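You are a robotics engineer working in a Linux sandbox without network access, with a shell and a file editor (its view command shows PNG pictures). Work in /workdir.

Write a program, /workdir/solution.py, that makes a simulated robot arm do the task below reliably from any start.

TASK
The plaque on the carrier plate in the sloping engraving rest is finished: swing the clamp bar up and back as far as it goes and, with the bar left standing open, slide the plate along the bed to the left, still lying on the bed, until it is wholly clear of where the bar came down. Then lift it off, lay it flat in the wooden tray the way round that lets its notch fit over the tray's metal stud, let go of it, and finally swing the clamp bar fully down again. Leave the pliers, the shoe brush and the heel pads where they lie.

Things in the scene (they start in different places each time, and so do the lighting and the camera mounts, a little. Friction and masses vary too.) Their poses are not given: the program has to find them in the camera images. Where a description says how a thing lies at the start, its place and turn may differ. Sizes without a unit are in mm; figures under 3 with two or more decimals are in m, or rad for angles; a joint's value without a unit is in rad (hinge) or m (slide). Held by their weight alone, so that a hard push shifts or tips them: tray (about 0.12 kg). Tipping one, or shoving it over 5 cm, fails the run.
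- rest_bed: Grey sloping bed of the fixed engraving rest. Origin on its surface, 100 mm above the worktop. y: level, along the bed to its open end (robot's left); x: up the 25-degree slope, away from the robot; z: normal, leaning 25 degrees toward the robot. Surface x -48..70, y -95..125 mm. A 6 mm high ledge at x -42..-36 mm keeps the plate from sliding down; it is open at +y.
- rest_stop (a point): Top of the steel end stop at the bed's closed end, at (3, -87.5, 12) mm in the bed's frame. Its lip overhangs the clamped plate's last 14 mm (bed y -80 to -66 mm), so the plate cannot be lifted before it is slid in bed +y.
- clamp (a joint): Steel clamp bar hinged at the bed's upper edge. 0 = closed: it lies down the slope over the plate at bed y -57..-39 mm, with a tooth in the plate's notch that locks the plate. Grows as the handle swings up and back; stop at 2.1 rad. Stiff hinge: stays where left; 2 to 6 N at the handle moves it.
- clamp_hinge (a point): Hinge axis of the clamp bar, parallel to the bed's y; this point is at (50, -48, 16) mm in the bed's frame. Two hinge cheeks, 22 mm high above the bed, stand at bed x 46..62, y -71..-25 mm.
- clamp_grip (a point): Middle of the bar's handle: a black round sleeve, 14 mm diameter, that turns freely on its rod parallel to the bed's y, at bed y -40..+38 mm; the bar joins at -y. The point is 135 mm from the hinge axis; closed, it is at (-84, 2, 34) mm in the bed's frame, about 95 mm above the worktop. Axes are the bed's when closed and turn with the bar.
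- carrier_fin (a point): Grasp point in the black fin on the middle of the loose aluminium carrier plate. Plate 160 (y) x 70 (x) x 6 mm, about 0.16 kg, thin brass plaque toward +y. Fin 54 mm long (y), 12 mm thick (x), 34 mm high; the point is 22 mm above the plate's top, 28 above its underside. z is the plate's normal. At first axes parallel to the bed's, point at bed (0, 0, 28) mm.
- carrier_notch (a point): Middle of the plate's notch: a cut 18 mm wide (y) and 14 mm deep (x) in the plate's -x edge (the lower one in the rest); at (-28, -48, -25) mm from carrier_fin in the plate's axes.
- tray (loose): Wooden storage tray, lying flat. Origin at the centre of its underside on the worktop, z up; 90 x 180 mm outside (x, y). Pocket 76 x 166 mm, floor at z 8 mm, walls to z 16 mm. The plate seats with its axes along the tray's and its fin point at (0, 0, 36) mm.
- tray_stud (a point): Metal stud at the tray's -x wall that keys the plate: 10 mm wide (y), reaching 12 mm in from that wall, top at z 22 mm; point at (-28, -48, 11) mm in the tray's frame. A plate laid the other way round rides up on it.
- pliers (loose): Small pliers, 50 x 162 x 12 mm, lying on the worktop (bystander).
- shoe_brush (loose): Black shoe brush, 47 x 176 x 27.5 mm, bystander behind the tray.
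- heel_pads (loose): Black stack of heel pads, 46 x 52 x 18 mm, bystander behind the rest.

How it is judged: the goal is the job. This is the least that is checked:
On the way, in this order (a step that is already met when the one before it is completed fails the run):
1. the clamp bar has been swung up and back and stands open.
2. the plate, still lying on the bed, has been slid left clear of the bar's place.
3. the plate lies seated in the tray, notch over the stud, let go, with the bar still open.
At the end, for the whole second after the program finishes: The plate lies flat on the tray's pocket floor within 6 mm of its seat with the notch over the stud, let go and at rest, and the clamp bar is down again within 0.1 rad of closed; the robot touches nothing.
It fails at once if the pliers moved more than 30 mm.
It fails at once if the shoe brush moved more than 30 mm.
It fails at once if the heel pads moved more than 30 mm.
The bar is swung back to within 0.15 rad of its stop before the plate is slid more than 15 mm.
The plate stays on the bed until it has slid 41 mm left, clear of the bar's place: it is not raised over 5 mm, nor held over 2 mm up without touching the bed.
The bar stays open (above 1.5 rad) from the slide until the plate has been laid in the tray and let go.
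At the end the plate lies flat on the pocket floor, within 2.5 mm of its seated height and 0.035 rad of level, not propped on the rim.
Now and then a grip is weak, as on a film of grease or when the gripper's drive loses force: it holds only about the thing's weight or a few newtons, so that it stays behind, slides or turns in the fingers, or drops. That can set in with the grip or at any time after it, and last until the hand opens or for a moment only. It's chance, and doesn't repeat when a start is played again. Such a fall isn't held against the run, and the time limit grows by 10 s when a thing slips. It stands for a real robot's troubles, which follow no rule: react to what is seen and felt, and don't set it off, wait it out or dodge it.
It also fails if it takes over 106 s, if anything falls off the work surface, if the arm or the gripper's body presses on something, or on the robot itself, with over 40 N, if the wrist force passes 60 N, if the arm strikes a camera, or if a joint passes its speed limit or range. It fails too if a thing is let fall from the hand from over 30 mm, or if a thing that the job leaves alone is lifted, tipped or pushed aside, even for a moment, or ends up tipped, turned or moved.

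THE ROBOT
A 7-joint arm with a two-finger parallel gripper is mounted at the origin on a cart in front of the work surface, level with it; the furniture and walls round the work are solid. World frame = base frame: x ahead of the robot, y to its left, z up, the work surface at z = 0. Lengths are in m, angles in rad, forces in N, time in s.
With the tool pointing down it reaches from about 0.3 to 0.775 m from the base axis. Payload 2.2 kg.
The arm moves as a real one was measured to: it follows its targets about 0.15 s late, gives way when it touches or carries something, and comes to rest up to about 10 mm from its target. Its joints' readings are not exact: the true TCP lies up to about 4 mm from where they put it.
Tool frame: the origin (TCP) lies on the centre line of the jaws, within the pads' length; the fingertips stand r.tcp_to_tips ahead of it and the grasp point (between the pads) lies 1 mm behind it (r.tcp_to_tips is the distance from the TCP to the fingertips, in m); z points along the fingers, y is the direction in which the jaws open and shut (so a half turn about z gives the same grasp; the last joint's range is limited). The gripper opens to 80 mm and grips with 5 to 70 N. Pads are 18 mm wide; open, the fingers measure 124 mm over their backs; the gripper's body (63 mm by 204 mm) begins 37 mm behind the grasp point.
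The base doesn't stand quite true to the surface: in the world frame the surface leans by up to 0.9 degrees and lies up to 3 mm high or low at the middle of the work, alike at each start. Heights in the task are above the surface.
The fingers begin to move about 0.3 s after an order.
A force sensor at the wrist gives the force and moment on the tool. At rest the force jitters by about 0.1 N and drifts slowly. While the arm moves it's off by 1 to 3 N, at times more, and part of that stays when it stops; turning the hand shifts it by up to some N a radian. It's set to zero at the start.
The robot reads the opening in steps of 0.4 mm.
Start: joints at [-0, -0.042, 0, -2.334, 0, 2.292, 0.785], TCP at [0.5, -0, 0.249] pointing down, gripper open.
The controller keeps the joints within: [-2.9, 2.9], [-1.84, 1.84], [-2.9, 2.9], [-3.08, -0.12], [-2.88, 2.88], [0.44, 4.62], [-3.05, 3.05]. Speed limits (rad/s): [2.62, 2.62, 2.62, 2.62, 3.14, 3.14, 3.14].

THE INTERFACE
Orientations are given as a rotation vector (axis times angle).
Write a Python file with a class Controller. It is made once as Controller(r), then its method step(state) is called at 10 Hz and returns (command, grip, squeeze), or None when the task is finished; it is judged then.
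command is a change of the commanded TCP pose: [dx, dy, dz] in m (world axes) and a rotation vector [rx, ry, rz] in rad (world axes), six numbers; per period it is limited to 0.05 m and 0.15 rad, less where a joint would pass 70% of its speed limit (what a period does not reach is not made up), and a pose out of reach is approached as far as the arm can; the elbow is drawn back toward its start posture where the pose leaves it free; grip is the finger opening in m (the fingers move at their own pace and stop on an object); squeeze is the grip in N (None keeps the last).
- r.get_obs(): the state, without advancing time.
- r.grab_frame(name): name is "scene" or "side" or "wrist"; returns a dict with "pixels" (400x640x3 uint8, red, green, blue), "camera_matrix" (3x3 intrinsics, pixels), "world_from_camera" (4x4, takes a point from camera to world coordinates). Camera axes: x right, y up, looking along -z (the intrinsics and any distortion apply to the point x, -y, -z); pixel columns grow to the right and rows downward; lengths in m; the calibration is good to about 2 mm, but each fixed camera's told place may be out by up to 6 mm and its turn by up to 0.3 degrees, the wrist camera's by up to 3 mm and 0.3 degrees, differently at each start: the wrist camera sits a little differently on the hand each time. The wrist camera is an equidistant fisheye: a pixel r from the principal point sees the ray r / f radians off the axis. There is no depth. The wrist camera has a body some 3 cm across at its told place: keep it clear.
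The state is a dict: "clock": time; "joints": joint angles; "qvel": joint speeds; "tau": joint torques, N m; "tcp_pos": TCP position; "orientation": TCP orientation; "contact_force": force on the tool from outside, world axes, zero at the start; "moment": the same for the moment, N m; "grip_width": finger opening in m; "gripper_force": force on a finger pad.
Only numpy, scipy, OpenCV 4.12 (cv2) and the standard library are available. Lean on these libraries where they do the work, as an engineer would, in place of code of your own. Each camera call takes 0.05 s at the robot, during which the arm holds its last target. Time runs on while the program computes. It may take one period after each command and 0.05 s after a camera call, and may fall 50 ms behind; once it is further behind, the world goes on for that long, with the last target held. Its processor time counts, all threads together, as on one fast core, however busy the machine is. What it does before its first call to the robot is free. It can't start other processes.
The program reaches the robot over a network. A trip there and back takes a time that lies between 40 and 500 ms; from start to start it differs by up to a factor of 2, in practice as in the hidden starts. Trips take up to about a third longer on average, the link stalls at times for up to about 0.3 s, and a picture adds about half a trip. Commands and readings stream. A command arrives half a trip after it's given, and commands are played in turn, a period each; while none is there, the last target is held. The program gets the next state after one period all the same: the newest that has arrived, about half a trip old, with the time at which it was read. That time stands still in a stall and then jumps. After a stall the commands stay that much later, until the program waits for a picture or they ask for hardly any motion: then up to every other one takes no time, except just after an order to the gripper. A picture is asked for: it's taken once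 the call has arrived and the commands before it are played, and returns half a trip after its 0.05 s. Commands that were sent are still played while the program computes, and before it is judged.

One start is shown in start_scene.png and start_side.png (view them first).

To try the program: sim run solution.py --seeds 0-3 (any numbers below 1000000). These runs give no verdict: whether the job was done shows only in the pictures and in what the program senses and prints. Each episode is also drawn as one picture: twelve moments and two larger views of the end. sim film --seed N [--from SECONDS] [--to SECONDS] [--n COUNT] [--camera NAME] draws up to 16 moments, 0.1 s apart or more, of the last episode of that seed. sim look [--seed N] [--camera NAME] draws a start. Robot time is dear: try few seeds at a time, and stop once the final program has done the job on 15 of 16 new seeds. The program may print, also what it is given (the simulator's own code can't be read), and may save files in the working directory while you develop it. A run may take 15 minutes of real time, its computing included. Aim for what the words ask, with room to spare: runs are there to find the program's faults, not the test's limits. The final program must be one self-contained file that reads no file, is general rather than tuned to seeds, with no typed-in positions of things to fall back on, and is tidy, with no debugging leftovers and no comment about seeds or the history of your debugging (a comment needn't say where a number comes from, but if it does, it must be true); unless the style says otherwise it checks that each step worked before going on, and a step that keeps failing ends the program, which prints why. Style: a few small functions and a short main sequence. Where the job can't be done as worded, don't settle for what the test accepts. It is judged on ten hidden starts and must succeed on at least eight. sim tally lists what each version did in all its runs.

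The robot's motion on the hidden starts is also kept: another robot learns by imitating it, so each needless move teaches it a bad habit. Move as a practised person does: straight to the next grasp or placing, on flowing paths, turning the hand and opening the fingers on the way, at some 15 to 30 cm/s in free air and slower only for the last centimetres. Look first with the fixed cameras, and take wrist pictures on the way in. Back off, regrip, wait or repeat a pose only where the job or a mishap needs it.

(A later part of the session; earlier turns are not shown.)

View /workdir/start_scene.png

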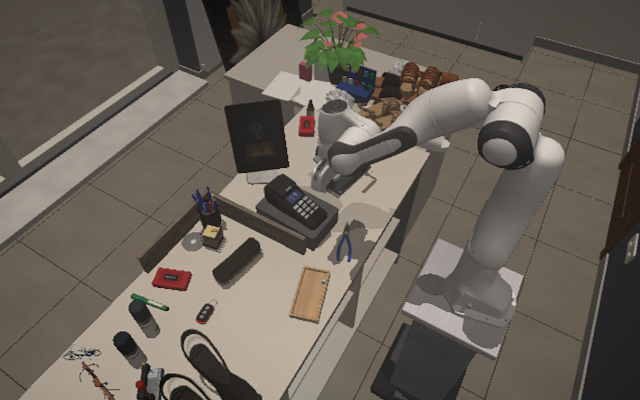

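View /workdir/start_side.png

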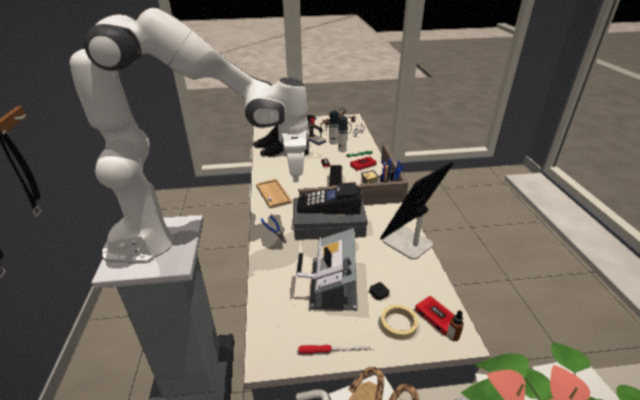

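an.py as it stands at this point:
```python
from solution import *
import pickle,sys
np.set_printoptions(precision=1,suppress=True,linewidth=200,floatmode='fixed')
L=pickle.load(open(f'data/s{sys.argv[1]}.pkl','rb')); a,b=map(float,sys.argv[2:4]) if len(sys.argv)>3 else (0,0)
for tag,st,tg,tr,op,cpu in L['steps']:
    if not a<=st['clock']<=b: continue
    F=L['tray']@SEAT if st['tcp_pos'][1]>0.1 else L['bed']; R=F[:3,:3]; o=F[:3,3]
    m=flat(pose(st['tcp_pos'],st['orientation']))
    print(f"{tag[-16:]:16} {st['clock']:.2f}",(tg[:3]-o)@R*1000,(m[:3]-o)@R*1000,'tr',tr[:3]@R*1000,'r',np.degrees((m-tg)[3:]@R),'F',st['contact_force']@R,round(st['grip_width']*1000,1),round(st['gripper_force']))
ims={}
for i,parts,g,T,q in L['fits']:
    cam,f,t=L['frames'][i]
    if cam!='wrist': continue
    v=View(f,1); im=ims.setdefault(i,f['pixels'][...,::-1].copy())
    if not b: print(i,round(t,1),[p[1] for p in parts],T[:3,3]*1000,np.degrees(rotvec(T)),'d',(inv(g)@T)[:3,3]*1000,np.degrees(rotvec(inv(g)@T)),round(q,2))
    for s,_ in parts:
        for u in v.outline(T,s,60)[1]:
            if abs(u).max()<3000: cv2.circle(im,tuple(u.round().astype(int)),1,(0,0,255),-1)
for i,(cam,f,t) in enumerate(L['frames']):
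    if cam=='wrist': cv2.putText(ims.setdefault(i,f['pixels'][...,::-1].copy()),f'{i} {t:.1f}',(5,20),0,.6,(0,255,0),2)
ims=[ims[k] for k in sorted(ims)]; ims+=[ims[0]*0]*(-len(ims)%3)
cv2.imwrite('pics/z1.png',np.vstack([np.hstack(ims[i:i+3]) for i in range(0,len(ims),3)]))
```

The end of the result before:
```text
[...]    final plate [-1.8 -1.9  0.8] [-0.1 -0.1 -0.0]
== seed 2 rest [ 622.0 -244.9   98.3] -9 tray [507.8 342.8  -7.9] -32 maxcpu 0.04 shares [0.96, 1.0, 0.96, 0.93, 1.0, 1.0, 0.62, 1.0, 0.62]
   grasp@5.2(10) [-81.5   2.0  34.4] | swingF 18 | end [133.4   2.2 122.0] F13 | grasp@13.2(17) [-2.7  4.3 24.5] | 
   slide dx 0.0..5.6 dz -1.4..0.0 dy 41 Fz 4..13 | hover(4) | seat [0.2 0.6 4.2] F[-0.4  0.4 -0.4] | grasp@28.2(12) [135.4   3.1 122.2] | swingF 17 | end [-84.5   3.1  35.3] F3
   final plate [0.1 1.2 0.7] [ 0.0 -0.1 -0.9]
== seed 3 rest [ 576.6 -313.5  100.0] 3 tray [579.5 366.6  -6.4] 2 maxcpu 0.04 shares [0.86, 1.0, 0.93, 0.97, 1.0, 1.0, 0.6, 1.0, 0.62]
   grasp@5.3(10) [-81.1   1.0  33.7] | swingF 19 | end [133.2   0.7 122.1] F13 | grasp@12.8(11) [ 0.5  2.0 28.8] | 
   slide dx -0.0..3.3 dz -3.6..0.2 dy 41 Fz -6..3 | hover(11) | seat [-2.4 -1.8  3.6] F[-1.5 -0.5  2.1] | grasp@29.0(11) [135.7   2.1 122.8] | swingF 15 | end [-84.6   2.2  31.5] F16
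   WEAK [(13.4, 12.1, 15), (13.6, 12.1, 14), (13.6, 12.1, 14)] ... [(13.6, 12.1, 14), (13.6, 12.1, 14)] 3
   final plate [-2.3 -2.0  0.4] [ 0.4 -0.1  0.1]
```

```bash
cd /workdir; python3 an.py 3 11 24.9 | cut -c1-150; python3 an.py 0 29 34 | cut -c1-150; python3 an.py 3
```

View /workdir/pics/film_14_3.png

```text
plate/grasp/move 11.05 [-0.5  2.9 66.1] [-0.1  5.3 87.8] tr [ 0.9 -2.1  0.4] r [ 0.3  1.5 -0.1] F [-0.6  0.1  0.2] 46.1 0
plate/grasp/move 11.08 [-0.7  2.8 55.1] [ 0.1  5.3 87.9] tr [ 0.9 -2.4  0.3] r [ 0.3  1.5 -0.1] F [-0.7  0.4 -0.6] 46.1 0
plate/grasp/move 11.20 [-0.8  2.8 45.1] [ 0.1  5.2 87.9] tr [ 0.8 -2.5  0.3] r [ 0.3  1.0 -0.1] F [-0.5  0.4  0.4] 46.1 0
plate/grasp/move 11.33 [-0.9  2.7 36.7] [-1.2  5.6 84.1] tr [ 1.2 -2.9  0.4] r [ 0.3  0.7 -0.1] F [-1.0  0.1  0.6] 46.1 0
plate/grasp/move 11.44 [-0.8  2.7 31.1] [-3.3  6.6 76.7] tr [ 2.0 -3.6  0.4] r [0.3 0.5 0.0] F [-1.2  0.3  0.8] 46.1 0
plate/grasp/move 11.55 [-0.8  2.7 27.6] [-5.8  7.9 65.9] tr [ 3.0 -4.4  0.3] r [0.2 0.3 0.1] F [-1.2  0.3  0.6] 46.1 0
plate/grasp/move 11.64 [-0.8  2.7 25.8] [-6.7  8.2 55.7] tr [ 3.9 -5.2  0.4] r [0.1 0.3 0.2] F [-0.4 -0.7 -0.5] 46.1 0
plate/grasp/move 11.74 [-0.8  2.7 25.6] [-6.6  7.5 45.7] tr [ 4.6 -5.7  0.2] r [0.1 0.2 0.1] F [-0.9  1.0 -1.1] 46.1 0
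plate/grasp/wait 11.85 [-0.8  2.7 25.6] [-5.5  6.0 37.4] tr [ 4.9 -5.9  0.2] r [ 0.1  0.0 -0.1] F [-0.9  0.2 -1.3] 46.1 0
plate/grasp/wait 11.95 [-0.8  2.7 25.6] [-3.9  4.6 32.6] tr [ 4.9 -5.7  0.3] r [ 0.0 -0.2 -0.3] F [-0.4  0.5 -1.0] 46.1 0
plate/grasp/wait 12.05 [-0.8  2.7 25.6] [-2.1  3.5 30.0] tr [ 4.4 -5.3  0.3] r [ 0.0 -0.3 -0.3] F [-1.0 -0.3 -0.5] 46.1 0
plate/grasp/wait 12.13 [-0.8  2.7 25.6] [-0.9  2.9 29.1] tr [ 3.6 -4.8  0.3] r [-0.0 -0.4 -0.3] F [-0.2  0.1 -0.1] 46.1 0
plate/grasp/wait 12.22 [-0.8  2.7 25.6] [ 0.2  2.4 29.0] tr [ 3.6 -4.8  0.3] r [-0.0 -0.5 -0.3] F [-0.9  0.0  0.3] 46.1 0
plate/grasp/wait 12.34 [-0.8  2.7 25.6] [ 0.8  2.2 29.3] tr [ 3.6 -4.8  0.3] r [-0.0 -0.6 -0.3] F [-0.9 -0.4  0.1] 46.1 0
plate/grasp/wait 12.44 [-0.8  2.7 25.6] [ 0.9  2.1 29.3] tr [ 3.6 -4.8  0.3] r [-0.0 -0.6 -0.0] F [-0.7 -0.1  0.0] 46.1 0
plate/grasp/wait 12.54 [-0.8  2.7 25.6] [ 0.8  2.1 29.2] tr [ 3.6 -4.8  0.3] r [ 0.0 -0.5  0.2] F [-0.7  0.2  0.1] 46.1 0
plate/grasp/wait 12.60 [-0.8  2.7 25.6] [ 0.7  2.1 29.0] tr [ 3.6 -4.8  0.3] r [ 0.1 -0.5  0.3] F [-0.7  0.0  0.2] 44.2 0
plate/grasp/wait 12.74 [-0.8  2.7 25.6] [ 0.5  2.1 28.8] tr [ 3.6 -4.8  0.3] r [ 0.1 -0.4  0.6] F [-0.9  0.1  0.0] 31.8 0
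plate/grasp/wait 12.83 [-0.8  2.7 25.6] [ 0.5  2.0 28.8] tr [ 3.6 -4.8  0.3] r [ 0.2 -0.4  0.7] F [-0.9 -0.3  0.0] 22.7 0
e/slide_out/move 12.95 [-0.6  3.3 26.0] [ 0.4  1.8 28.7] tr [ 3.0 -4.4 -1.1] r [ 0.2 -0.4  0.8] F [-2.0  1.4  6.4] 11.7 50
e/slide_out/move 13.05 [-0.3  5.7 26.3] [ 0.4  1.4 28.9] tr [ 2.7 -4.0 -1.9] r [ 0.2 -0.4  0.8] F [-1.5  0.5  0.9] 11.7 50
e/slide_out/move 13.15 [ 0.0 10.1 26.7] [ 0.4  1.4 28.9] tr [ 2.6 -3.8 -2.5] r [ 0.3 -0.4  0.8] F [-2.0  0.6  1.2] 11.7 50
e/slide_out/move 13.25 [ 0.3 16.3 27.1] [ 0.4  1.3 28.9] tr [ 2.4 -3.3 -3.0] r [ 0.3 -0.4  0.9] F [-1.8  0.6  1.4] 11.7 50
e/slide_out/move 13.35 [ 0.4 24.1 27.2] [ 0.5  1.4 28.8] tr [ 2.2 -3.0 -3.4] r [ 0.3 -0.3  0.8] F [-1.7 -0.9  2.7] 11.7 50
e/slide_out/move 13.45 [ 0.4 32.1 27.2] [ 0.5  2.1 28.5] tr [ 2.1 -3.2 -3.4] r [ 0.2 -0.2  0.5] F [-1.4 -1.1  1.4] 12.1 15
e/slide_out/move 13.55 [ 0.4 40.1 27.2] [ 0.4  5.1 27.5] tr [ 2.1 -3.4 -3.3] r [ 0.3 -0.1  0.3] F [-2.5 -1.4  0.8] 12.1 14
e/slide_out/move 13.64 [ 0.4 48.1 27.2] [ 0.5  9.7 26.0] tr [ 2.1 -3.4 -2.7] r [ 0.4 -0.1  0.1] F [-1.1 -1.2  1.0] 12.1 14
e/slide_out/move 13.75 [ 0.4 55.0 27.2] [ 1.7 14.3 25.6] tr [ 1.7 -3.6 -2.3] r [ 0.2 -0.3 -0.1] F [-2.0 -3.1  9.5] 11.7 50
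e/slide_out/move 13.84 [ 0.4 60.0 27.2] [ 2.5 19.4 25.5] tr [ 1.2 -3.5 -2.1] r [ 0.1 -0.4 -0.1] F [-2.2 -3.0  8.5] 11.7 50
e/slide_out/move 13.94 [ 0.4 63.0 27.2] [ 3.3 27.1 25.4] tr [ 0.7 -3.4 -1.9] r [ 0.1 -0.5 -0.1] F [-2.2 -2.2  8.7] 11.7 50
e/slide_out/move 14.05 [ 0.4 64.2 27.2] [ 3.7 36.6 25.2] tr [ 0.2 -3.3 -1.7] r [ 0.1 -0.5 -0.1] F [-2.6 -1.1  9.3] 11.7 50
e/slide_out/move 14.12 [ 0.4 64.2 27.2] [ 3.7 43.0 25.1] tr [-0.2 -3.3 -1.5] r [ 0.1 -0.4 -0.1] F [-2.6 -0.9  7.9] 11.7 50
e/slide_out/wait 14.24 [ 0.4 64.2 27.2] [ 3.1 51.2 24.9] tr [-0.2 -3.3 -1.5] r [ 0.1 -0.3 -0.1] F [-1.9 -1.5  5.4] 11.7 50
lay_in_tray/move 14.34 [ 0.4 64.2 29.0] [ 2.2 55.8 24.8] tr [ 0.1 -2.1 -0.6] r [ 0.1 -0.1 -0.1] F [-1.0 -1.1  4.8] 11.7 50
lay_in_tray/move 14.78 [ 0.4 64.3 33.5] [ 0.6 59.3 24.7] tr [ 0.1 -0.5  0.0] r [-0.1  0.1 -0.2] F [-1.4 -1.5  5.0] 11.7 50
lay_in_tray/move 14.88 [ 1.6 65.9 41.7] [ 0.6 59.3 24.7] tr [-0.1  0.4  0.5] r [-0.1  0.0 -0.2] F [-1.7 -1.2  5.0] 11.7 50
lay_in_tray/move 14.93 [ 5.4 70.8 54.3] [ 0.6 59.3 24.7] tr [-0.3  1.0  0.7] r [-0.1 -0.2 -0.2] F [-1.4 -1.4  4.8] 11.7 50
lay_in_tray/move 14.93 [11.6 78.8 70.1] [ 0.6 59.3 24.7] tr [-0.3  1.3  0.8] r [-0.1 -0.5 -0.2] F [-1.4 -1.4  4.8] 11.7 50
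lay_in_tray/move 15.18 [19.4 91.4 84.9] [ 0.2 63.3 25.4] tr [-0.2 -0.2  0.6] r [ 0.1 -0.9 -0.0] F [-1.1  0.6 -1.4] 11.7 50
lay_in_tray/move 15.28 [ 27.1 108.9  96.0] [-0.0 65.0 25.8] tr [-0.1 -1.4  0.4] r [ 0.1 -1.6  0.0] F [-1.5 -0.1 -1.8] 11.7 50
lay_in_tray/move 15.37 [ 33.1 129.2 102.4] [ 0.1 65.1 26.4] tr [-0.0 -1.8  0.5] r [ 0.1 -2.5  0.1] F [-1.3 -0.1 -2.2] 11.7 50
lay_in_tray/move 15.48 [ 37.3 152.1 104.1] [ 2.3 65.4 31.0] tr [-0.3 -1.9  0.5] r [-0.2 -3.6  0.2] F [-1.7 -0.3 -2.8] 11.7 50
lay_in_tray/move 15.55 [ 40.3 176.9 102.8] [ 5.9 66.5 37.3] tr [-0.8 -1.8  0.6] r [-0.6 -5.0  0.4] F [-1.4 -0.4 -4.3] 11.7 50
lay_in_tray/move 15.68 [ 43.3 201.7 101.4] [16.9 74.2 56.6] tr [-1.6 -1.6  1.0] r [-1.0 -6.5  0.7] F [-1.3 -0.9 -2.8] 11.7 50
lay_in_tray/move 15.78 [ 46.3 226.5 100.1] [27.0 87.5 72.9] tr [-2.5 -1.5  1.6] r [-0.8 -7.4  0.8] F [-1.4 -1.1 -2.4] 11.7 50
lay_in_tray/move 15.88 [ 49.3 251.2  98.7] [ 35.8 106.3  86.5] tr [-3.0 -1.5  2.1] r [-0.5 -7.8  0.9] F [-1.3 -1.3 -1.7] 11.7 50
lay_in_tray/move 15.97 [ 52.3 276.0  97.3] [ 40.8 125.0  93.9] tr [-3.5 -1.5  2.5] r [-0.3 -8.1  1.0] F [-0.8 -2.4 -2.0] 11.7 50
lay_in_tray/move 16.08 [ 55.3 300.8  96.0] [ 44.1 153.8  97.5] tr [-3.7 -1.4  2.8] r [-0.1 -7.7  1.1] F [-3.5  0.4 -2.8] 11.7 50
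lay_in_tray/move 16.18 [ 58.3 325.6  94.6] [ 45.0 179.7  96.1] tr [-3.8 -1.4  3.0] r [ 0.1 -7.5  1.1] F [-1.0 -1.9 -2.1] 11.7 50
lay_in_tray/move 16.28 [ 61.3 350.4  93.2] [ 45.9 205.5  93.5] tr [-3.8 -1.5  3.4] r [ 0.3 -7.4  1.0] F [-0.6 -0.8 -1.2] 11.7 50
lay_in_tray/move 16.38 [ 64.3 375.1  91.9] [ 47.5 228.6  91.9] tr [-3.8 -1.5  3.8] r [ 0.4 -7.3  1.0] F [-1.7 -1.2 -0.9] 11.7 50
lay_in_tray/move 16.47 [ 67.3 399.9  90.5] [ 48.8 251.5  91.4] tr [-3.7 -1.5  4.1] r [ 0.5 -7.3  0.9] F [-1.9 -0.4 -2.4] 11.7 50
lay_in_tray/move 16.57 [ 70.3 424.7  89.2] [ 49.4 278.8  91.5] tr [-3.5 -1.5  4.4] r [ 0.5 -7.1  0.9] F [-1.0 -0.3 -0.7] 11.7 50
lay_in_tray/move 16.67 [ 73.3 449.5  87.8] [ 50.5 301.9  91.8] tr [-3.2 -1.5  4.5] r [ 0.5 -7.1  0.8] F [-1.5 -1.0 -0.3] 11.7 50
lay_in_tray/move 16.77 [ 76.3 474.3  86.4] [ 52.3 326.5  92.6] tr [-2.9 -1.6  4.6] r [ 0.5 -7.1  0.7] F [-0.9  0.1 -2.1] 11.7 50
lay_in_tray/move 16.88 [ 79.3 499.1  85.1] [ 54.4 352.6  94.8] tr [-2.5 -1.6  4.4] r [ 0.4 -7.0  0.7] F [-1.8  1.9 -4.1] 11.7 50
lay_in_tray/move 16.98 [ 82.3 523.8  83.7] [ 56.5 378.4  97.6] tr [-2.1 -1.7  4.0] r [ 0.3 -6.9  0.6] F [-1.9 -0.4 -1.2] 11.7 50
lay_in_tray/move 17.07 [ 85.2 548.5  82.1] [ 58.3 398.4  98.7] tr [-1.7 -1.8  3.6] r [ 0.2 -7.1  0.6] F [-1.7  1.0 -0.5] 11.7 50
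lay_in_tray/move 17.18 [  12.2 -109.9  203.0] [ -17.3 -257.3  210.1] tr [-2.4 -2.1  2.2] r [ 0.1 -6.9  0.5] F [-0.0  1.0 -3.5] 11.7 50
lay_in_tray/move 17.28 [ 14.5 -89.6 194.3] [ -14.4 -231.2  210.3] tr [-1.7 -2.1  2.0] r [ 0.2 -6.6  0.4] F [-0.0 -0.8 -4.9] 11.7 50
lay_in_tray/move 17.37 [ 16.6 -71.8 180.7] [ -11.9 -211.0  210.3] tr [-1.1 -2.0  1.8] r [ 0.3 -6.4  0.4] F [-0.2 -1.8 -3.3] 11.7 50
lay_in_tray/move 17.48 [ 18.3 -56.4 162.3] [  -8.6 -184.7  210.6] tr [-0.5 -2.1  1.6] r [ 0.4 -5.9  0.3] F [-0.3 -0.6 -3.0] 11.7 50
lay_in_tray/move 17.57 [ 20.0 -42.0 141.9] [  -5.7 -160.3  210.9] tr [ 0.1 -2.2  1.4] r [ 0.5 -5.4  0.3] F [-1.7  0.8 -1.9] 11.7 50
lay_in_tray/move 17.63 [ 21.5 -28.5 122.8] [  -4.0 -146.1  210.9] tr [ 0.7 -2.3  1.2] r [ 0.5 -5.4  0.2] F [-0.5 -0.2 -2.1] 11.7 50
lay_in_tray/move 17.78 [ 22.7 -18.3 108.4] [  -0.1 -111.3  207.6] tr [ 1.3 -2.6  1.0] r [ 0.7 -4.2  0.2] F [ 0.2  1.7 -1.1] 11.7 50
lay_in_tray/move 17.88 [ 23.5 -11.5  98.9] [  2.1 -91.2 199.4] tr [ 1.9 -2.8  0.9] r [ 0.7 -3.4  0.1] F [-1.7  0.5 -2.1] 11.7 50
lay_in_tray/move 17.95 [23.9 -8.2 94.2] [  3.7 -79.6 190.6] tr [ 2.5 -3.0  0.8] r [ 0.8 -2.8  0.1] F [-1.7  0.6 -1.4] 11.7 50
lay_in_tray/move 18.07 [23.9 -7.8 93.7] [  6.7 -61.2 167.6] tr [ 3.1 -2.9  0.9] r [ 0.7 -1.7 -0.1] F [-1.5  1.0 -1.9] 11.7 50
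lay_in_tray/move 18.18 [22.9 -7.3 92.4] [  8.6 -47.2 144.1] tr [ 3.1 -0.9  2.2] r [ 0.5 -0.6 -0.2] F [ 0.9 -1.4 -2.3] 11.7 50
lay_in_tray/move 18.73 [20.2 -5.9 88.9] [ 24.5 -12.7  92.0] tr [2.6 0.2 2.6] r [-0.4  0.2 -0.2] F [-0.4  0.2 -2.4] 11.7 50
lay_in_tray/move 18.82 [15.9 -3.7 83.3] [ 25.3 -12.8  93.2] tr [2.2 1.1 2.0] r [-0.6  0.2 -0.2] F [-0.5 -0.1 -2.0] 11.7 50
lay_in_tray/move 18.97 [10.2 -0.7 75.7] [ 25.4 -12.7  93.5] tr [1.9 1.5 1.6] r [-0.7  0.2 -0.2] F [-0.5  0.2 -1.9] 11.7 50
lay_in_tray/move 19.05 [ 5.1  1.9 67.8] [ 24.8 -11.7  93.4] tr [2.0 1.3 1.4] r [-0.9  0.2 -0.1] F [-0.5 -0.0 -2.1] 11.7 50
lay_in_tray/move 19.17 [ 1.7  3.7 60.8] [22.5 -8.8 91.8] tr [2.6 1.0 1.9] r [-1.1  0.2  0.2] F [ 0.2 -0.3 -1.7] 11.7 50
lay_in_tray/move 19.25 [-0.1  4.6 54.8] [18.6 -6.1 88.1] tr [2.9 1.0 2.1] r [-1.4  0.6  0.3] F [-0.2 -0.7 -0.9] 11.7 50
lay_in_tray/move 19.34 [-0.4  4.8 49.7] [12.7 -3.7 81.7] tr [3.2 1.3 2.0] r [-1.7  1.2  0.4] F [-1.1 -0.8 -2.0] 11.7 50
lay_in_tray/move 19.43 [-0.4  4.8 45.8] [ 7.4 -1.5 74.8] tr [3.3 1.7 1.5] r [-1.8  1.5  0.4] F [-1.6 -0.5 -1.6] 11.7 50
lay_in_tray/move 19.55 [-0.4  4.8 43.1] [ 1.8  1.1 64.6] tr [3.4 2.0 1.4] r [-1.7  1.6  0.3] F [ 0.6  0.5 -2.6] 11.7 50
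lay_in_tray/move 19.65 [-0.4  4.8 41.6] [-0.2  1.9 58.2] tr [3.5 2.3 1.7] r [-1.5  1.5  0.2] F [-0.4  0.4 -1.6] 11.7 50
lay_in_tray/move 19.73 [-0.4  4.8 41.3] [-0.5  1.9 54.1] tr [3.5 2.8 1.8] r [-1.3  1.3  0.1] F [-0.7 -0.2 -1.8] 11.7 50
lay_in_tray/wait 19.82 [-0.4  4.8 41.3] [-0.3  1.8 50.4] tr [3.3 3.3 2.0] r [-1.1  1.0 -0.1] F [ 0.1 -1.1 -2.2] 11.7 50
lay_in_tray/wait 19.97 [-0.4  4.8 41.3] [ 0.1  2.1 45.6] tr [3.1 3.7 1.8] r [-0.7  0.7 -0.3] F [-1.6 -0.1 -1.7] 11.7 50
lay_in_tray/wait 20.06 [-0.4  4.8 41.3] [ 0.3  2.6 43.7] tr [2.9 3.9 1.6] r [-0.5  0.5 -0.4] F [-0.8  0.3 -2.3] 11.7 50
lay_in_tray/wait 20.16 [-0.4  4.8 41.3] [ 0.5  3.3 43.0] tr [2.8 3.7 1.5] r [-0.4  0.3 -0.6] F [-1.0 -0.2 -2.6] 11.7 50
lay_in_tray/wait 20.27 [-0.4  4.8 41.3] [ 0.8  4.1 43.1] tr [2.6 3.2 1.5] r [-0.2  0.2 -0.7] F [-0.8 -0.3 -2.2] 11.7 50
lay_in_tray/wait 20.35 [-0.4  4.8 41.3] [ 0.7  4.7 43.1] tr [2.5 2.8 1.2] r [-0.2  0.1 -0.8] F [-1.2  0.2 -2.3] 11.7 50
lay_in_tray/wait 20.45 [-0.4  4.8 41.3] [ 0.6  5.1 43.0] tr [2.5 2.5 0.8] r [-0.2  0.1 -0.8] F [-1.0 -0.4 -2.2] 11.7 50
lay_in_tray/wait 20.56 [-0.4  4.8 41.3] [ 0.3  5.2 42.7] tr [2.2 2.7 0.5] r [-0.2  0.1 -0.9] F [-0.8  0.2 -2.2] 11.7 50
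lay_in_tray/wait 20.67 [-0.4  4.8 41.3] [ 0.3  4.9 42.5] tr [2.0 2.7 0.2] r [-0.3  0.1 -1.0] F [-0.9 -0.3 -2.1] 11.7 50
lay_in_tray/wait 20.75 [-0.4  4.8 41.3] [ 0.4  4.6 42.3] tr [1.9 2.7 0.0] r [-0.3  0.1 -1.0] F [-1.0 -0.2 -2.0] 11.7 50
lay_in_tray/wait 20.85 [-0.4  4.8 41.3] [ 0.3  4.1 42.0] tr [ 1.8  3.0 -0.1] r [-0.3  0.1 -0.9] F [-0.7 -0.2 -1.9] 11.7 50
lay_in_tray/move 20.97 [-0.4  4.8 40.6] [ 0.1  3.9 41.6] tr [ 1.8  3.0 -0.1] r [-0.3  0.1 -0.7] F [-0.6  0.2 -2.2] 11.7 50
lay_in_tray/move 21.06 [-0.4  4.8 38.7] [-0.1  4.0 41.3] tr [ 1.8  3.0 -0.1] r [-0.2  0.1 -0.5] F [-0.9  0.0 -2.3] 11.7 50
lay_in_tray/move 21.17 [-0.4  4.8 35.6] [-0.3  4.2 41.0] tr [ 1.8  3.0 -0.1] r [-0.1  0.1 -0.3] F [-0.5 -0.0 -2.0] 11.7 50
lay_in_tray/move 21.26 [-0.4  4.8 31.3] [-0.4  4.3 40.8] tr [ 1.8  3.0 -0.1] r [-0.1  0.1 -0.1] F [-0.8  0.2 -2.1] 11.7 50
lay_in_tray/move 21.36 [-0.4  4.8 27.0] [-0.6  4.4 40.5] tr [ 1.8  3.0 -0.1] r [-0.0  0.1  0.0] F [-0.8  0.3 -2.0] 11.7 50
lay_in_tray/move 21.46 [-0.4  4.8 23.9] [-1.0  4.2 39.9] tr [ 1.8  3.0 -0.1] r [-0.0  0.1  0.1] F [-0.6  0.2 -1.5] 11.7 50
lay_in_tray/move 21.56 [-0.4  4.8 22.0] [-1.5  3.8 38.2] tr [ 1.8  3.0 -0.1] r [-0.0  0.2  0.1] F [-1.0  0.5 -1.5] 11.7 50
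lay_in_tray/move 21.67 [-0.4  4.8 21.3] [-2.1  3.5 34.5] tr [ 1.8  3.0 -0.1] r [-0.1  0.2  0.1] F [-0.9  0.2 -1.3] 11.7 50
tray/settle/wait 21.76 [-0.4  4.8 21.3] [-2.7  3.2 30.1] tr [ 1.8  3.0 -0.1] r [-0.0  0.2  0.1] F [-0.1  0.3 -1.9] 11.7 50
tray/settle/wait 21.87 [-0.4  4.8 21.3] [-3.1  2.8 25.3] tr [ 1.8  3.0 -0.1] r [-0.0  0.2  0.1] F [ 0.1 -0.4 -2.3] 11.7 50
tray/settle/wait 21.97 [-0.4  4.8 21.3] [-2.7  3.0 24.9] tr [ 1.8  3.0 -0.1] r [0.0 0.0 0.1] F [-0.8 -0.3  0.5] 11.7 50
tray/settle/wait 22.03 [-0.4  4.8 21.3] [-2.8  3.0 24.9] tr [ 1.8  3.0 -0.1] r [0.0 0.1 0.1] F [-1.5 -0.5  2.1] 11.7 50
_in_tray/release 22.16 [-0.4  4.8 22.0] [-2.7  3.0 24.8] tr [ 1.8  3.0 -0.1] r [0.0 0.0 0.1] F [-1.7 -0.7  2.5] 11.7 50
_in_tray/release 22.23 [-0.4  4.8 22.8] [-2.7  3.0 24.8] tr [ 1.8  3.0 -0.1] r [0.1 0.0 0.1] F [-1.6 -0.8  2.9] 11.7 50
_in_tray/release 22.34 [-0.4  4.8 23.5] [-2.7  3.0 24.8] tr [ 1.8  3.0 -0.1] r [0.1 0.0 0.1] F [-1.6 -0.5  2.9] 11.7 50
_in_tray/release 22.46 [-0.4  4.8 24.3] [-2.7  3.1 24.8] tr [ 1.8  3.0 -0.1] r [0.1 0.0 0.1] F [-1.8 -0.3  2.8] 11.7 50
move_plate/move  22.53 [-0.4  4.8 26.0] [-2.6  3.1 24.9] tr [ 2.7  3.6 -0.4] r [0.1 0.0 0.1] F [-1.3 -0.8  2.1] 11.7 50
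move_plate/move  23.01 [-0.4  4.7 30.6] [-2.3  3.5 25.1] tr [ 3.1  3.9 -0.6] r [ 0.1 -0.0  0.1] F [-0.4 -0.1 -0.1] 40.8 0
move_plate/move  23.11 [-0.4  4.5 38.0] [-2.3  3.5 25.1] tr [ 3.4  4.1 -0.7] r [ 0.1 -0.0  0.1] F [-0.6  0.0 -0.1] 45.4 0
move_plate/move  23.23 [-0.5  3.9 49.1] [-2.2  3.5 25.2] tr [ 3.7  4.3 -0.5] r [ 0.1 -0.0  0.1] F [-0.4  0.3 -0.2] 46.1 0
move_plate/move  23.34 [-0.5  1.6 64.7] [-1.4  3.9 25.9] tr [ 3.7  4.4 -0.4] r [ 0.2 -0.1  0.1] F [-0.0 -0.7 -0.3] 46.1 0
move_plate/move  23.43 [-0.3 -2.2 83.2] [ 0.3  5.0 27.7] tr [ 3.1  4.0 -0.4] r [ 0.3 -0.2  0.1] F [ 0.1 -0.1 -0.6] 46.1 0
move_plate/move  23.54 [ -0.1  -7.7 104.6] [ 3.3  6.8 31.7] tr [ 1.8  3.3 -0.7] r [ 0.5 -0.6  0.0] F [-0.1  0.0 -1.0] 46.1 0
move_plate/move  23.64 [  0.1 -14.5 128.3] [ 6.7  8.4 39.8] tr [ 0.4  2.5 -0.6] r [ 0.9 -1.0 -0.0] F [-0.6  0.2 -0.6] 46.1 0
move_plate/move  23.73 [  0.4 -21.4 152.4] [10.3  9.0 52.2] tr [-1.0  1.8 -0.6] r [ 1.1 -1.4 -0.0] F [-0.2  0.1 -0.7] 46.1 0
move_plate/move  23.84 [  0.7 -29.6 174.9] [13.5  7.2 72.2] tr [-2.2  1.2 -0.6] r [ 1.0 -1.5 -0.1] F [ 0.5  2.4 -1.2] 46.1 0
move_plate/move  23.92 [  1.3 -42.0 192.7] [14.5  4.0 88.2] tr [-3.3  0.7 -0.7] r [ 0.8 -1.2 -0.1] F [0.4 1.9 0.5] 46.1 0
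move_plate/move  23.99 [  2.0 -58.6 205.6] [ 14.6  -0.5 105.6] tr [-4.1  0.3 -0.8] r [ 0.6 -0.9 -0.1] F [-0.9 -0.3 -1.1] 46.1 0
move_plate/move  24.14 [  2.9 -79.4 213.7] [ 13.1 -12.1 143.3] tr [-4.7  0.0 -0.9] r [ 0.1 -0.3 -0.2] F [-0.9  0.8  0.4] 46.1 0
move_plate/move  24.20 [   3.9 -103.7  217.8] [ 12.2 -17.3 157.8] tr [-5.3 -0.2 -1.1] r [-0.0  0.2 -0.2] F [ 0.8  0.0 -0.3] 46.1 0
move_plate/move  24.33 [   5.0 -128.4  221.4] [  9.5 -30.5 183.8] tr [-5.7 -0.3 -1.3] r [-0.2  0.9 -0.3] F [-0.2  1.6 -0.8] 46.1 0
move_plate/move  24.43 [   6.0 -153.1  225.0] [  8.9 -43.2 196.0] tr [-6.1 -0.4 -1.4] r [-0.4  1.4 -0.3] F [-1.6  0.7  1.4] 46.1 0
move_plate/move  24.54 [   7.1 -177.9  228.6] [ 10.0 -66.0 207.0] tr [-6.6 -0.3 -1.2] r [-0.7  1.7 -0.4] F [-0.9  1.4  0.9] 46.1 0
move_plate/move  24.62 [   8.2 -202.6  232.3] [ 10.4 -86.6 211.8] tr [-7.0 -0.4 -0.9] r [-0.9  2.4 -0.5] F [-0.4  0.8  1.2] 46.1 0
move_plate/move  24.74 [   9.2 -227.3  235.9] [   9.7 -118.3  215.6] tr [-7.3 -0.4 -0.7] r [-1.2  3.3 -0.6] F [ 0.1 -1.4  0.3] 46.1 0
move_plate/move  24.83 [  10.3 -252.0  239.5] [   8.8 -142.6  218.4] tr [-7.4 -0.3 -0.4] r [-1.4  4.0 -0.7] F [-0.1  0.2 -1.0] 46.1 0
swing_bar/move   29.02 [-80.7   3.0  51.0] [-34.9   4.6 117.6] tr [ 6.8 -1.1 -2.8] r [ 0.6  1.1 -0.5] F [-2.4 -0.4  5.7] 12.9 50
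swing_bar/move   29.13 [-83.2   3.0  42.3] [-48.2   4.5 105.8] tr [ 6.8 -1.1 -2.8] r [ 0.6  1.0 -0.5] F [-2.3 -1.1  3.8] 12.9 50
swing_bar/move   29.21 [-84.7   3.0  34.6] [-55.8   4.4  97.5] tr [ 6.8 -1.1 -2.8] r [ 0.6  0.9 -0.5] F [-3.3 -3.3  3.9] 12.9 50
swing_bar/move   29.32 [-85.8   3.0  28.2] [-65.9   4.3  83.8] tr [ 6.8 -1.1 -2.8] r [ 0.6  0.9 -0.5] F [-2.4 -2.4  4.1] 12.9 50
swing_bar/move   29.42 [-86.5   3.0  23.7] [-72.2   4.1  72.8] tr [ 6.8 -1.1 -2.8] r [ 0.6  0.9 -0.5] F [-3.4 -2.7  4.6] 12.9 50
swing_bar/move   29.52 [-86.8   3.0  21.1] [-77.7   3.9  61.0] tr [ 6.8 -1.1 -2.8] r [ 0.5  0.6 -0.4] F [-3.5 -0.9  1.3] 12.9 50
swing_bar/move   29.62 [-86.8   3.0  20.3] [-81.0   3.8  51.8] tr [ 6.8 -1.1 -2.8] r [ 0.4  0.4 -0.3] F [-3.7 -1.7  1.2] 12.9 50
_bar/settle/wait 29.73 [-86.8   3.0  20.3] [-83.3   3.6  43.8] tr [ 6.8 -1.1 -2.8] r [ 0.4  0.4 -0.3] F [-3.3 -2.4  2.0] 12.9 50
_bar/settle/wait 29.82 [-86.8   3.0  20.3] [-84.8   3.5  36.8] tr [ 6.8 -1.1 -2.8] r [ 0.4  0.4 -0.3] F [-2.7 -1.4  2.4] 12.9 50
_bar/settle/wait 29.93 [-86.8   3.0  20.3] [-85.8   3.4  30.9] tr [ 6.8 -1.1 -2.8] r [ 0.4  0.4 -0.4] F [-3.0 -2.0  1.1] 12.9 50
_bar/settle/wait 30.03 [-86.8   3.0  20.3] [-86.1   3.3  27.2] tr [ 6.8 -1.1 -2.8] r [ 0.4  0.4 -0.5] F [-8.5 -0.5 21.3] 12.9 50
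wing_bar/release 30.12 [-86.7   3.1  22.1] [-86.1   3.3  27.4] tr [ 6.8 -1.1 -2.8] r [ 0.3  0.3 -0.4] F [-7.6 -0.5 16.4] 12.9 50
wing_bar/release 30.15 [-86.5   3.2  23.9] [-86.1   3.3  27.4] tr [ 6.8 -1.1 -2.8] r [ 0.2  0.2 -0.3] F [-7.7 -1.0 16.5] 12.9 50
wing_bar/release 30.15 [-86.3   3.3  25.7] [-86.1   3.3  27.4] tr [ 6.8 -1.1 -2.8] r [ 0.1  0.1 -0.1] F [-7.7 -1.0 16.5] 12.9 50
wing_bar/release 30.43 [-86.1   3.3  27.4] [-86.0   3.4  27.5] tr [ 6.8 -1.1 -2.8] r [ 0.1 -0.0 -0.1] F [-7.9 -0.6 15.2] 12.9 50
swing_bar/move   30.53 [-85.8   3.3  29.1] [-86.0   3.4  27.5] tr [ 6.6 -1.2 -4.2] r [ 0.1 -0.0 -0.2] F [-7.5 -0.9 15.3] 12.9 50
swing_bar/move   30.63 [-85.0   3.3  33.6] [-86.0   3.4  27.5] tr [ 6.6 -1.2 -4.2] r [ 0.2 -0.1 -0.2] F [-8.2 -1.1 14.5] 12.9 50
swing_bar/move   30.73 [-83.6   3.2  40.9] [-85.9   3.4  27.6] tr [ 6.6 -1.2 -3.7] r [ 0.2 -0.1 -0.3] F [-8.2 -0.8 13.9] 12.9 50
swing_bar/move   30.83 [-81.6   3.0  51.9] [-85.7   3.2  27.4] tr [ 6.6 -1.1 -3.3] r [ 0.3 -0.1 -0.5] F [-2.3 -1.6  0.0] 17.8 0
swing_bar/move   30.93 [-78.8   2.7  66.7] [-83.7   3.9  27.5] tr [ 5.7 -1.3 -3.1] r [ 0.5 -0.2 -0.6] F [-1.9 -2.0  0.7] 26.1 0
swing_bar/move   31.01 [-76.4   2.5  79.4] [-82.4   4.3  27.8] tr [ 4.7 -1.7 -3.0] r [ 0.7 -0.2 -0.7] F [-2.1 -1.5  0.5] 34.4 0
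swing_bar/move   31.12 [-74.4   2.2  89.2] [-81.8   4.2  27.9] tr [ 4.0 -1.8 -3.0] r [ 0.8 -0.2 -0.8] F [-2.4 -1.9  0.6] 44.2 0
swing_bar/move   31.23 [-73.1   2.0  95.7] [-80.4   3.6  28.6] tr [ 3.3 -1.7 -3.0] r [ 0.9 -0.3 -0.8] F [-1.7 -1.3 -0.2] 45.7 0
swing_bar/move   31.32 [-72.9   2.0  97.0] [-76.0   2.3  32.8] tr [ 2.2 -1.4 -2.8] r [ 0.8 -0.8 -0.6] F [-2.3 -2.0 -0.2] 46.1 0
                 31.43 [-72.9   2.0  97.0] [-68.9   0.8  42.9] tr [ 2.2 -1.4 -2.8] r [ 0.7 -1.6 -0.3] F [-1.8 -3.3  0.6] 46.1 0
survey/move      0.00 [  5.4 314.0 160.7] [  6.1 316.7 161.3] tr [0.0 0.0 0.0] r [-0.3  0.1 -0.7] F [0.0 0.0 0.0] 80.5 0
0 0.0 ['brass', 'dark', 'dark'] [ 576.9 -318.1   97.0] [-0.2  0.3  1.9] d [ 0.2  1.3 -2.8] [-0.1  0.3 -0.8] 0.86
0 0.0 ['wood'] [578.4 369.1  -7.1] [-0.3 -0.0  1.8] d [-0.5  1.8 -7.0] [-0.3  0.0 -0.5] 1.0
3 3.0 ['brass', 'dark', 'dark'] [ 576.6 -313.5  100.0] [-0.1  0.0  2.7] d [-0.2  4.5  3.1] [ 0.1 -0.2  0.9] 0.92
4 10.3 ['brass', 'dark'] [ 575.7 -314.0  100.4] [  0.3 -25.4   2.7] d [-0.6 -0.5  0.7] [-0.3 -0.4  0.0] 0.98
5 14.3 ['brass'] [ 574.6 -259.9  100.6] [ -0.1 -25.0   2.6] d [ 1.4 -3.2  3.7] [-0.3 -0.0  1.0] 1.0
6 18.2 ['brass'] [599.5 348.5  70.4] [-0.9  0.5  1.6] d [ 0.2 -0.3 -0.0] [-0.7 -0.0  0.0] 1.0
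6 18.2 ['wood'] [579.4 366.3  -6.6] [-0.5  0.0  1.7] d [ 0.9 -2.8  0.5] [-0.2  0.0 -0.0] 0.6
7 22.5 ['brass'] [577.2 364.7   2.0] [-0.2 -0.1  1.9] d [-0.2 -0.2 -0.1] [ 0.1 -0.1  0.0] 1.0
7 22.5 ['wood'] [579.5 366.6  -6.4] [-0.6  0.0  1.7] d [0.1 0.3 0.2] [-0.1 -0.0  0.0] 0.62
8 33.4 ['dark'] [ 486.0 -316.5   94.3] [  0.6 -25.0   2.5] d [-0.5 -0.7 -0.9] [-0.0 -0.0 -0.2] 0.95
8 33.4 ['dark'] [ 485.9 -316.5   94.8] [  0.4 -20.4   2.5] d [ -1.4  -0.7 -11.2] [-0.0 -0.0 -0.2] 0.9
8 33.4 ['dark'] [ 479.0 -317.1  119.6] [  0.3 -15.8   2.7] d [-1.4 -1.0  3.7] [ 0.0 -0.0  0.0] 0.57
8 33.4 ['dark'] [ 476.6 -316.5  127.8] [  0.2 -11.2   2.9] d [-3.5 -0.2  1.3] [-0.0 -0.0  0.2] 0.4
8 33.4 ['dark'] [ 481.3 -316.0  142.6] [ 0.1 -6.6  2.8] d [1.9 0.0 4.4] [-0.0  0.0  0.0] 0.05
```

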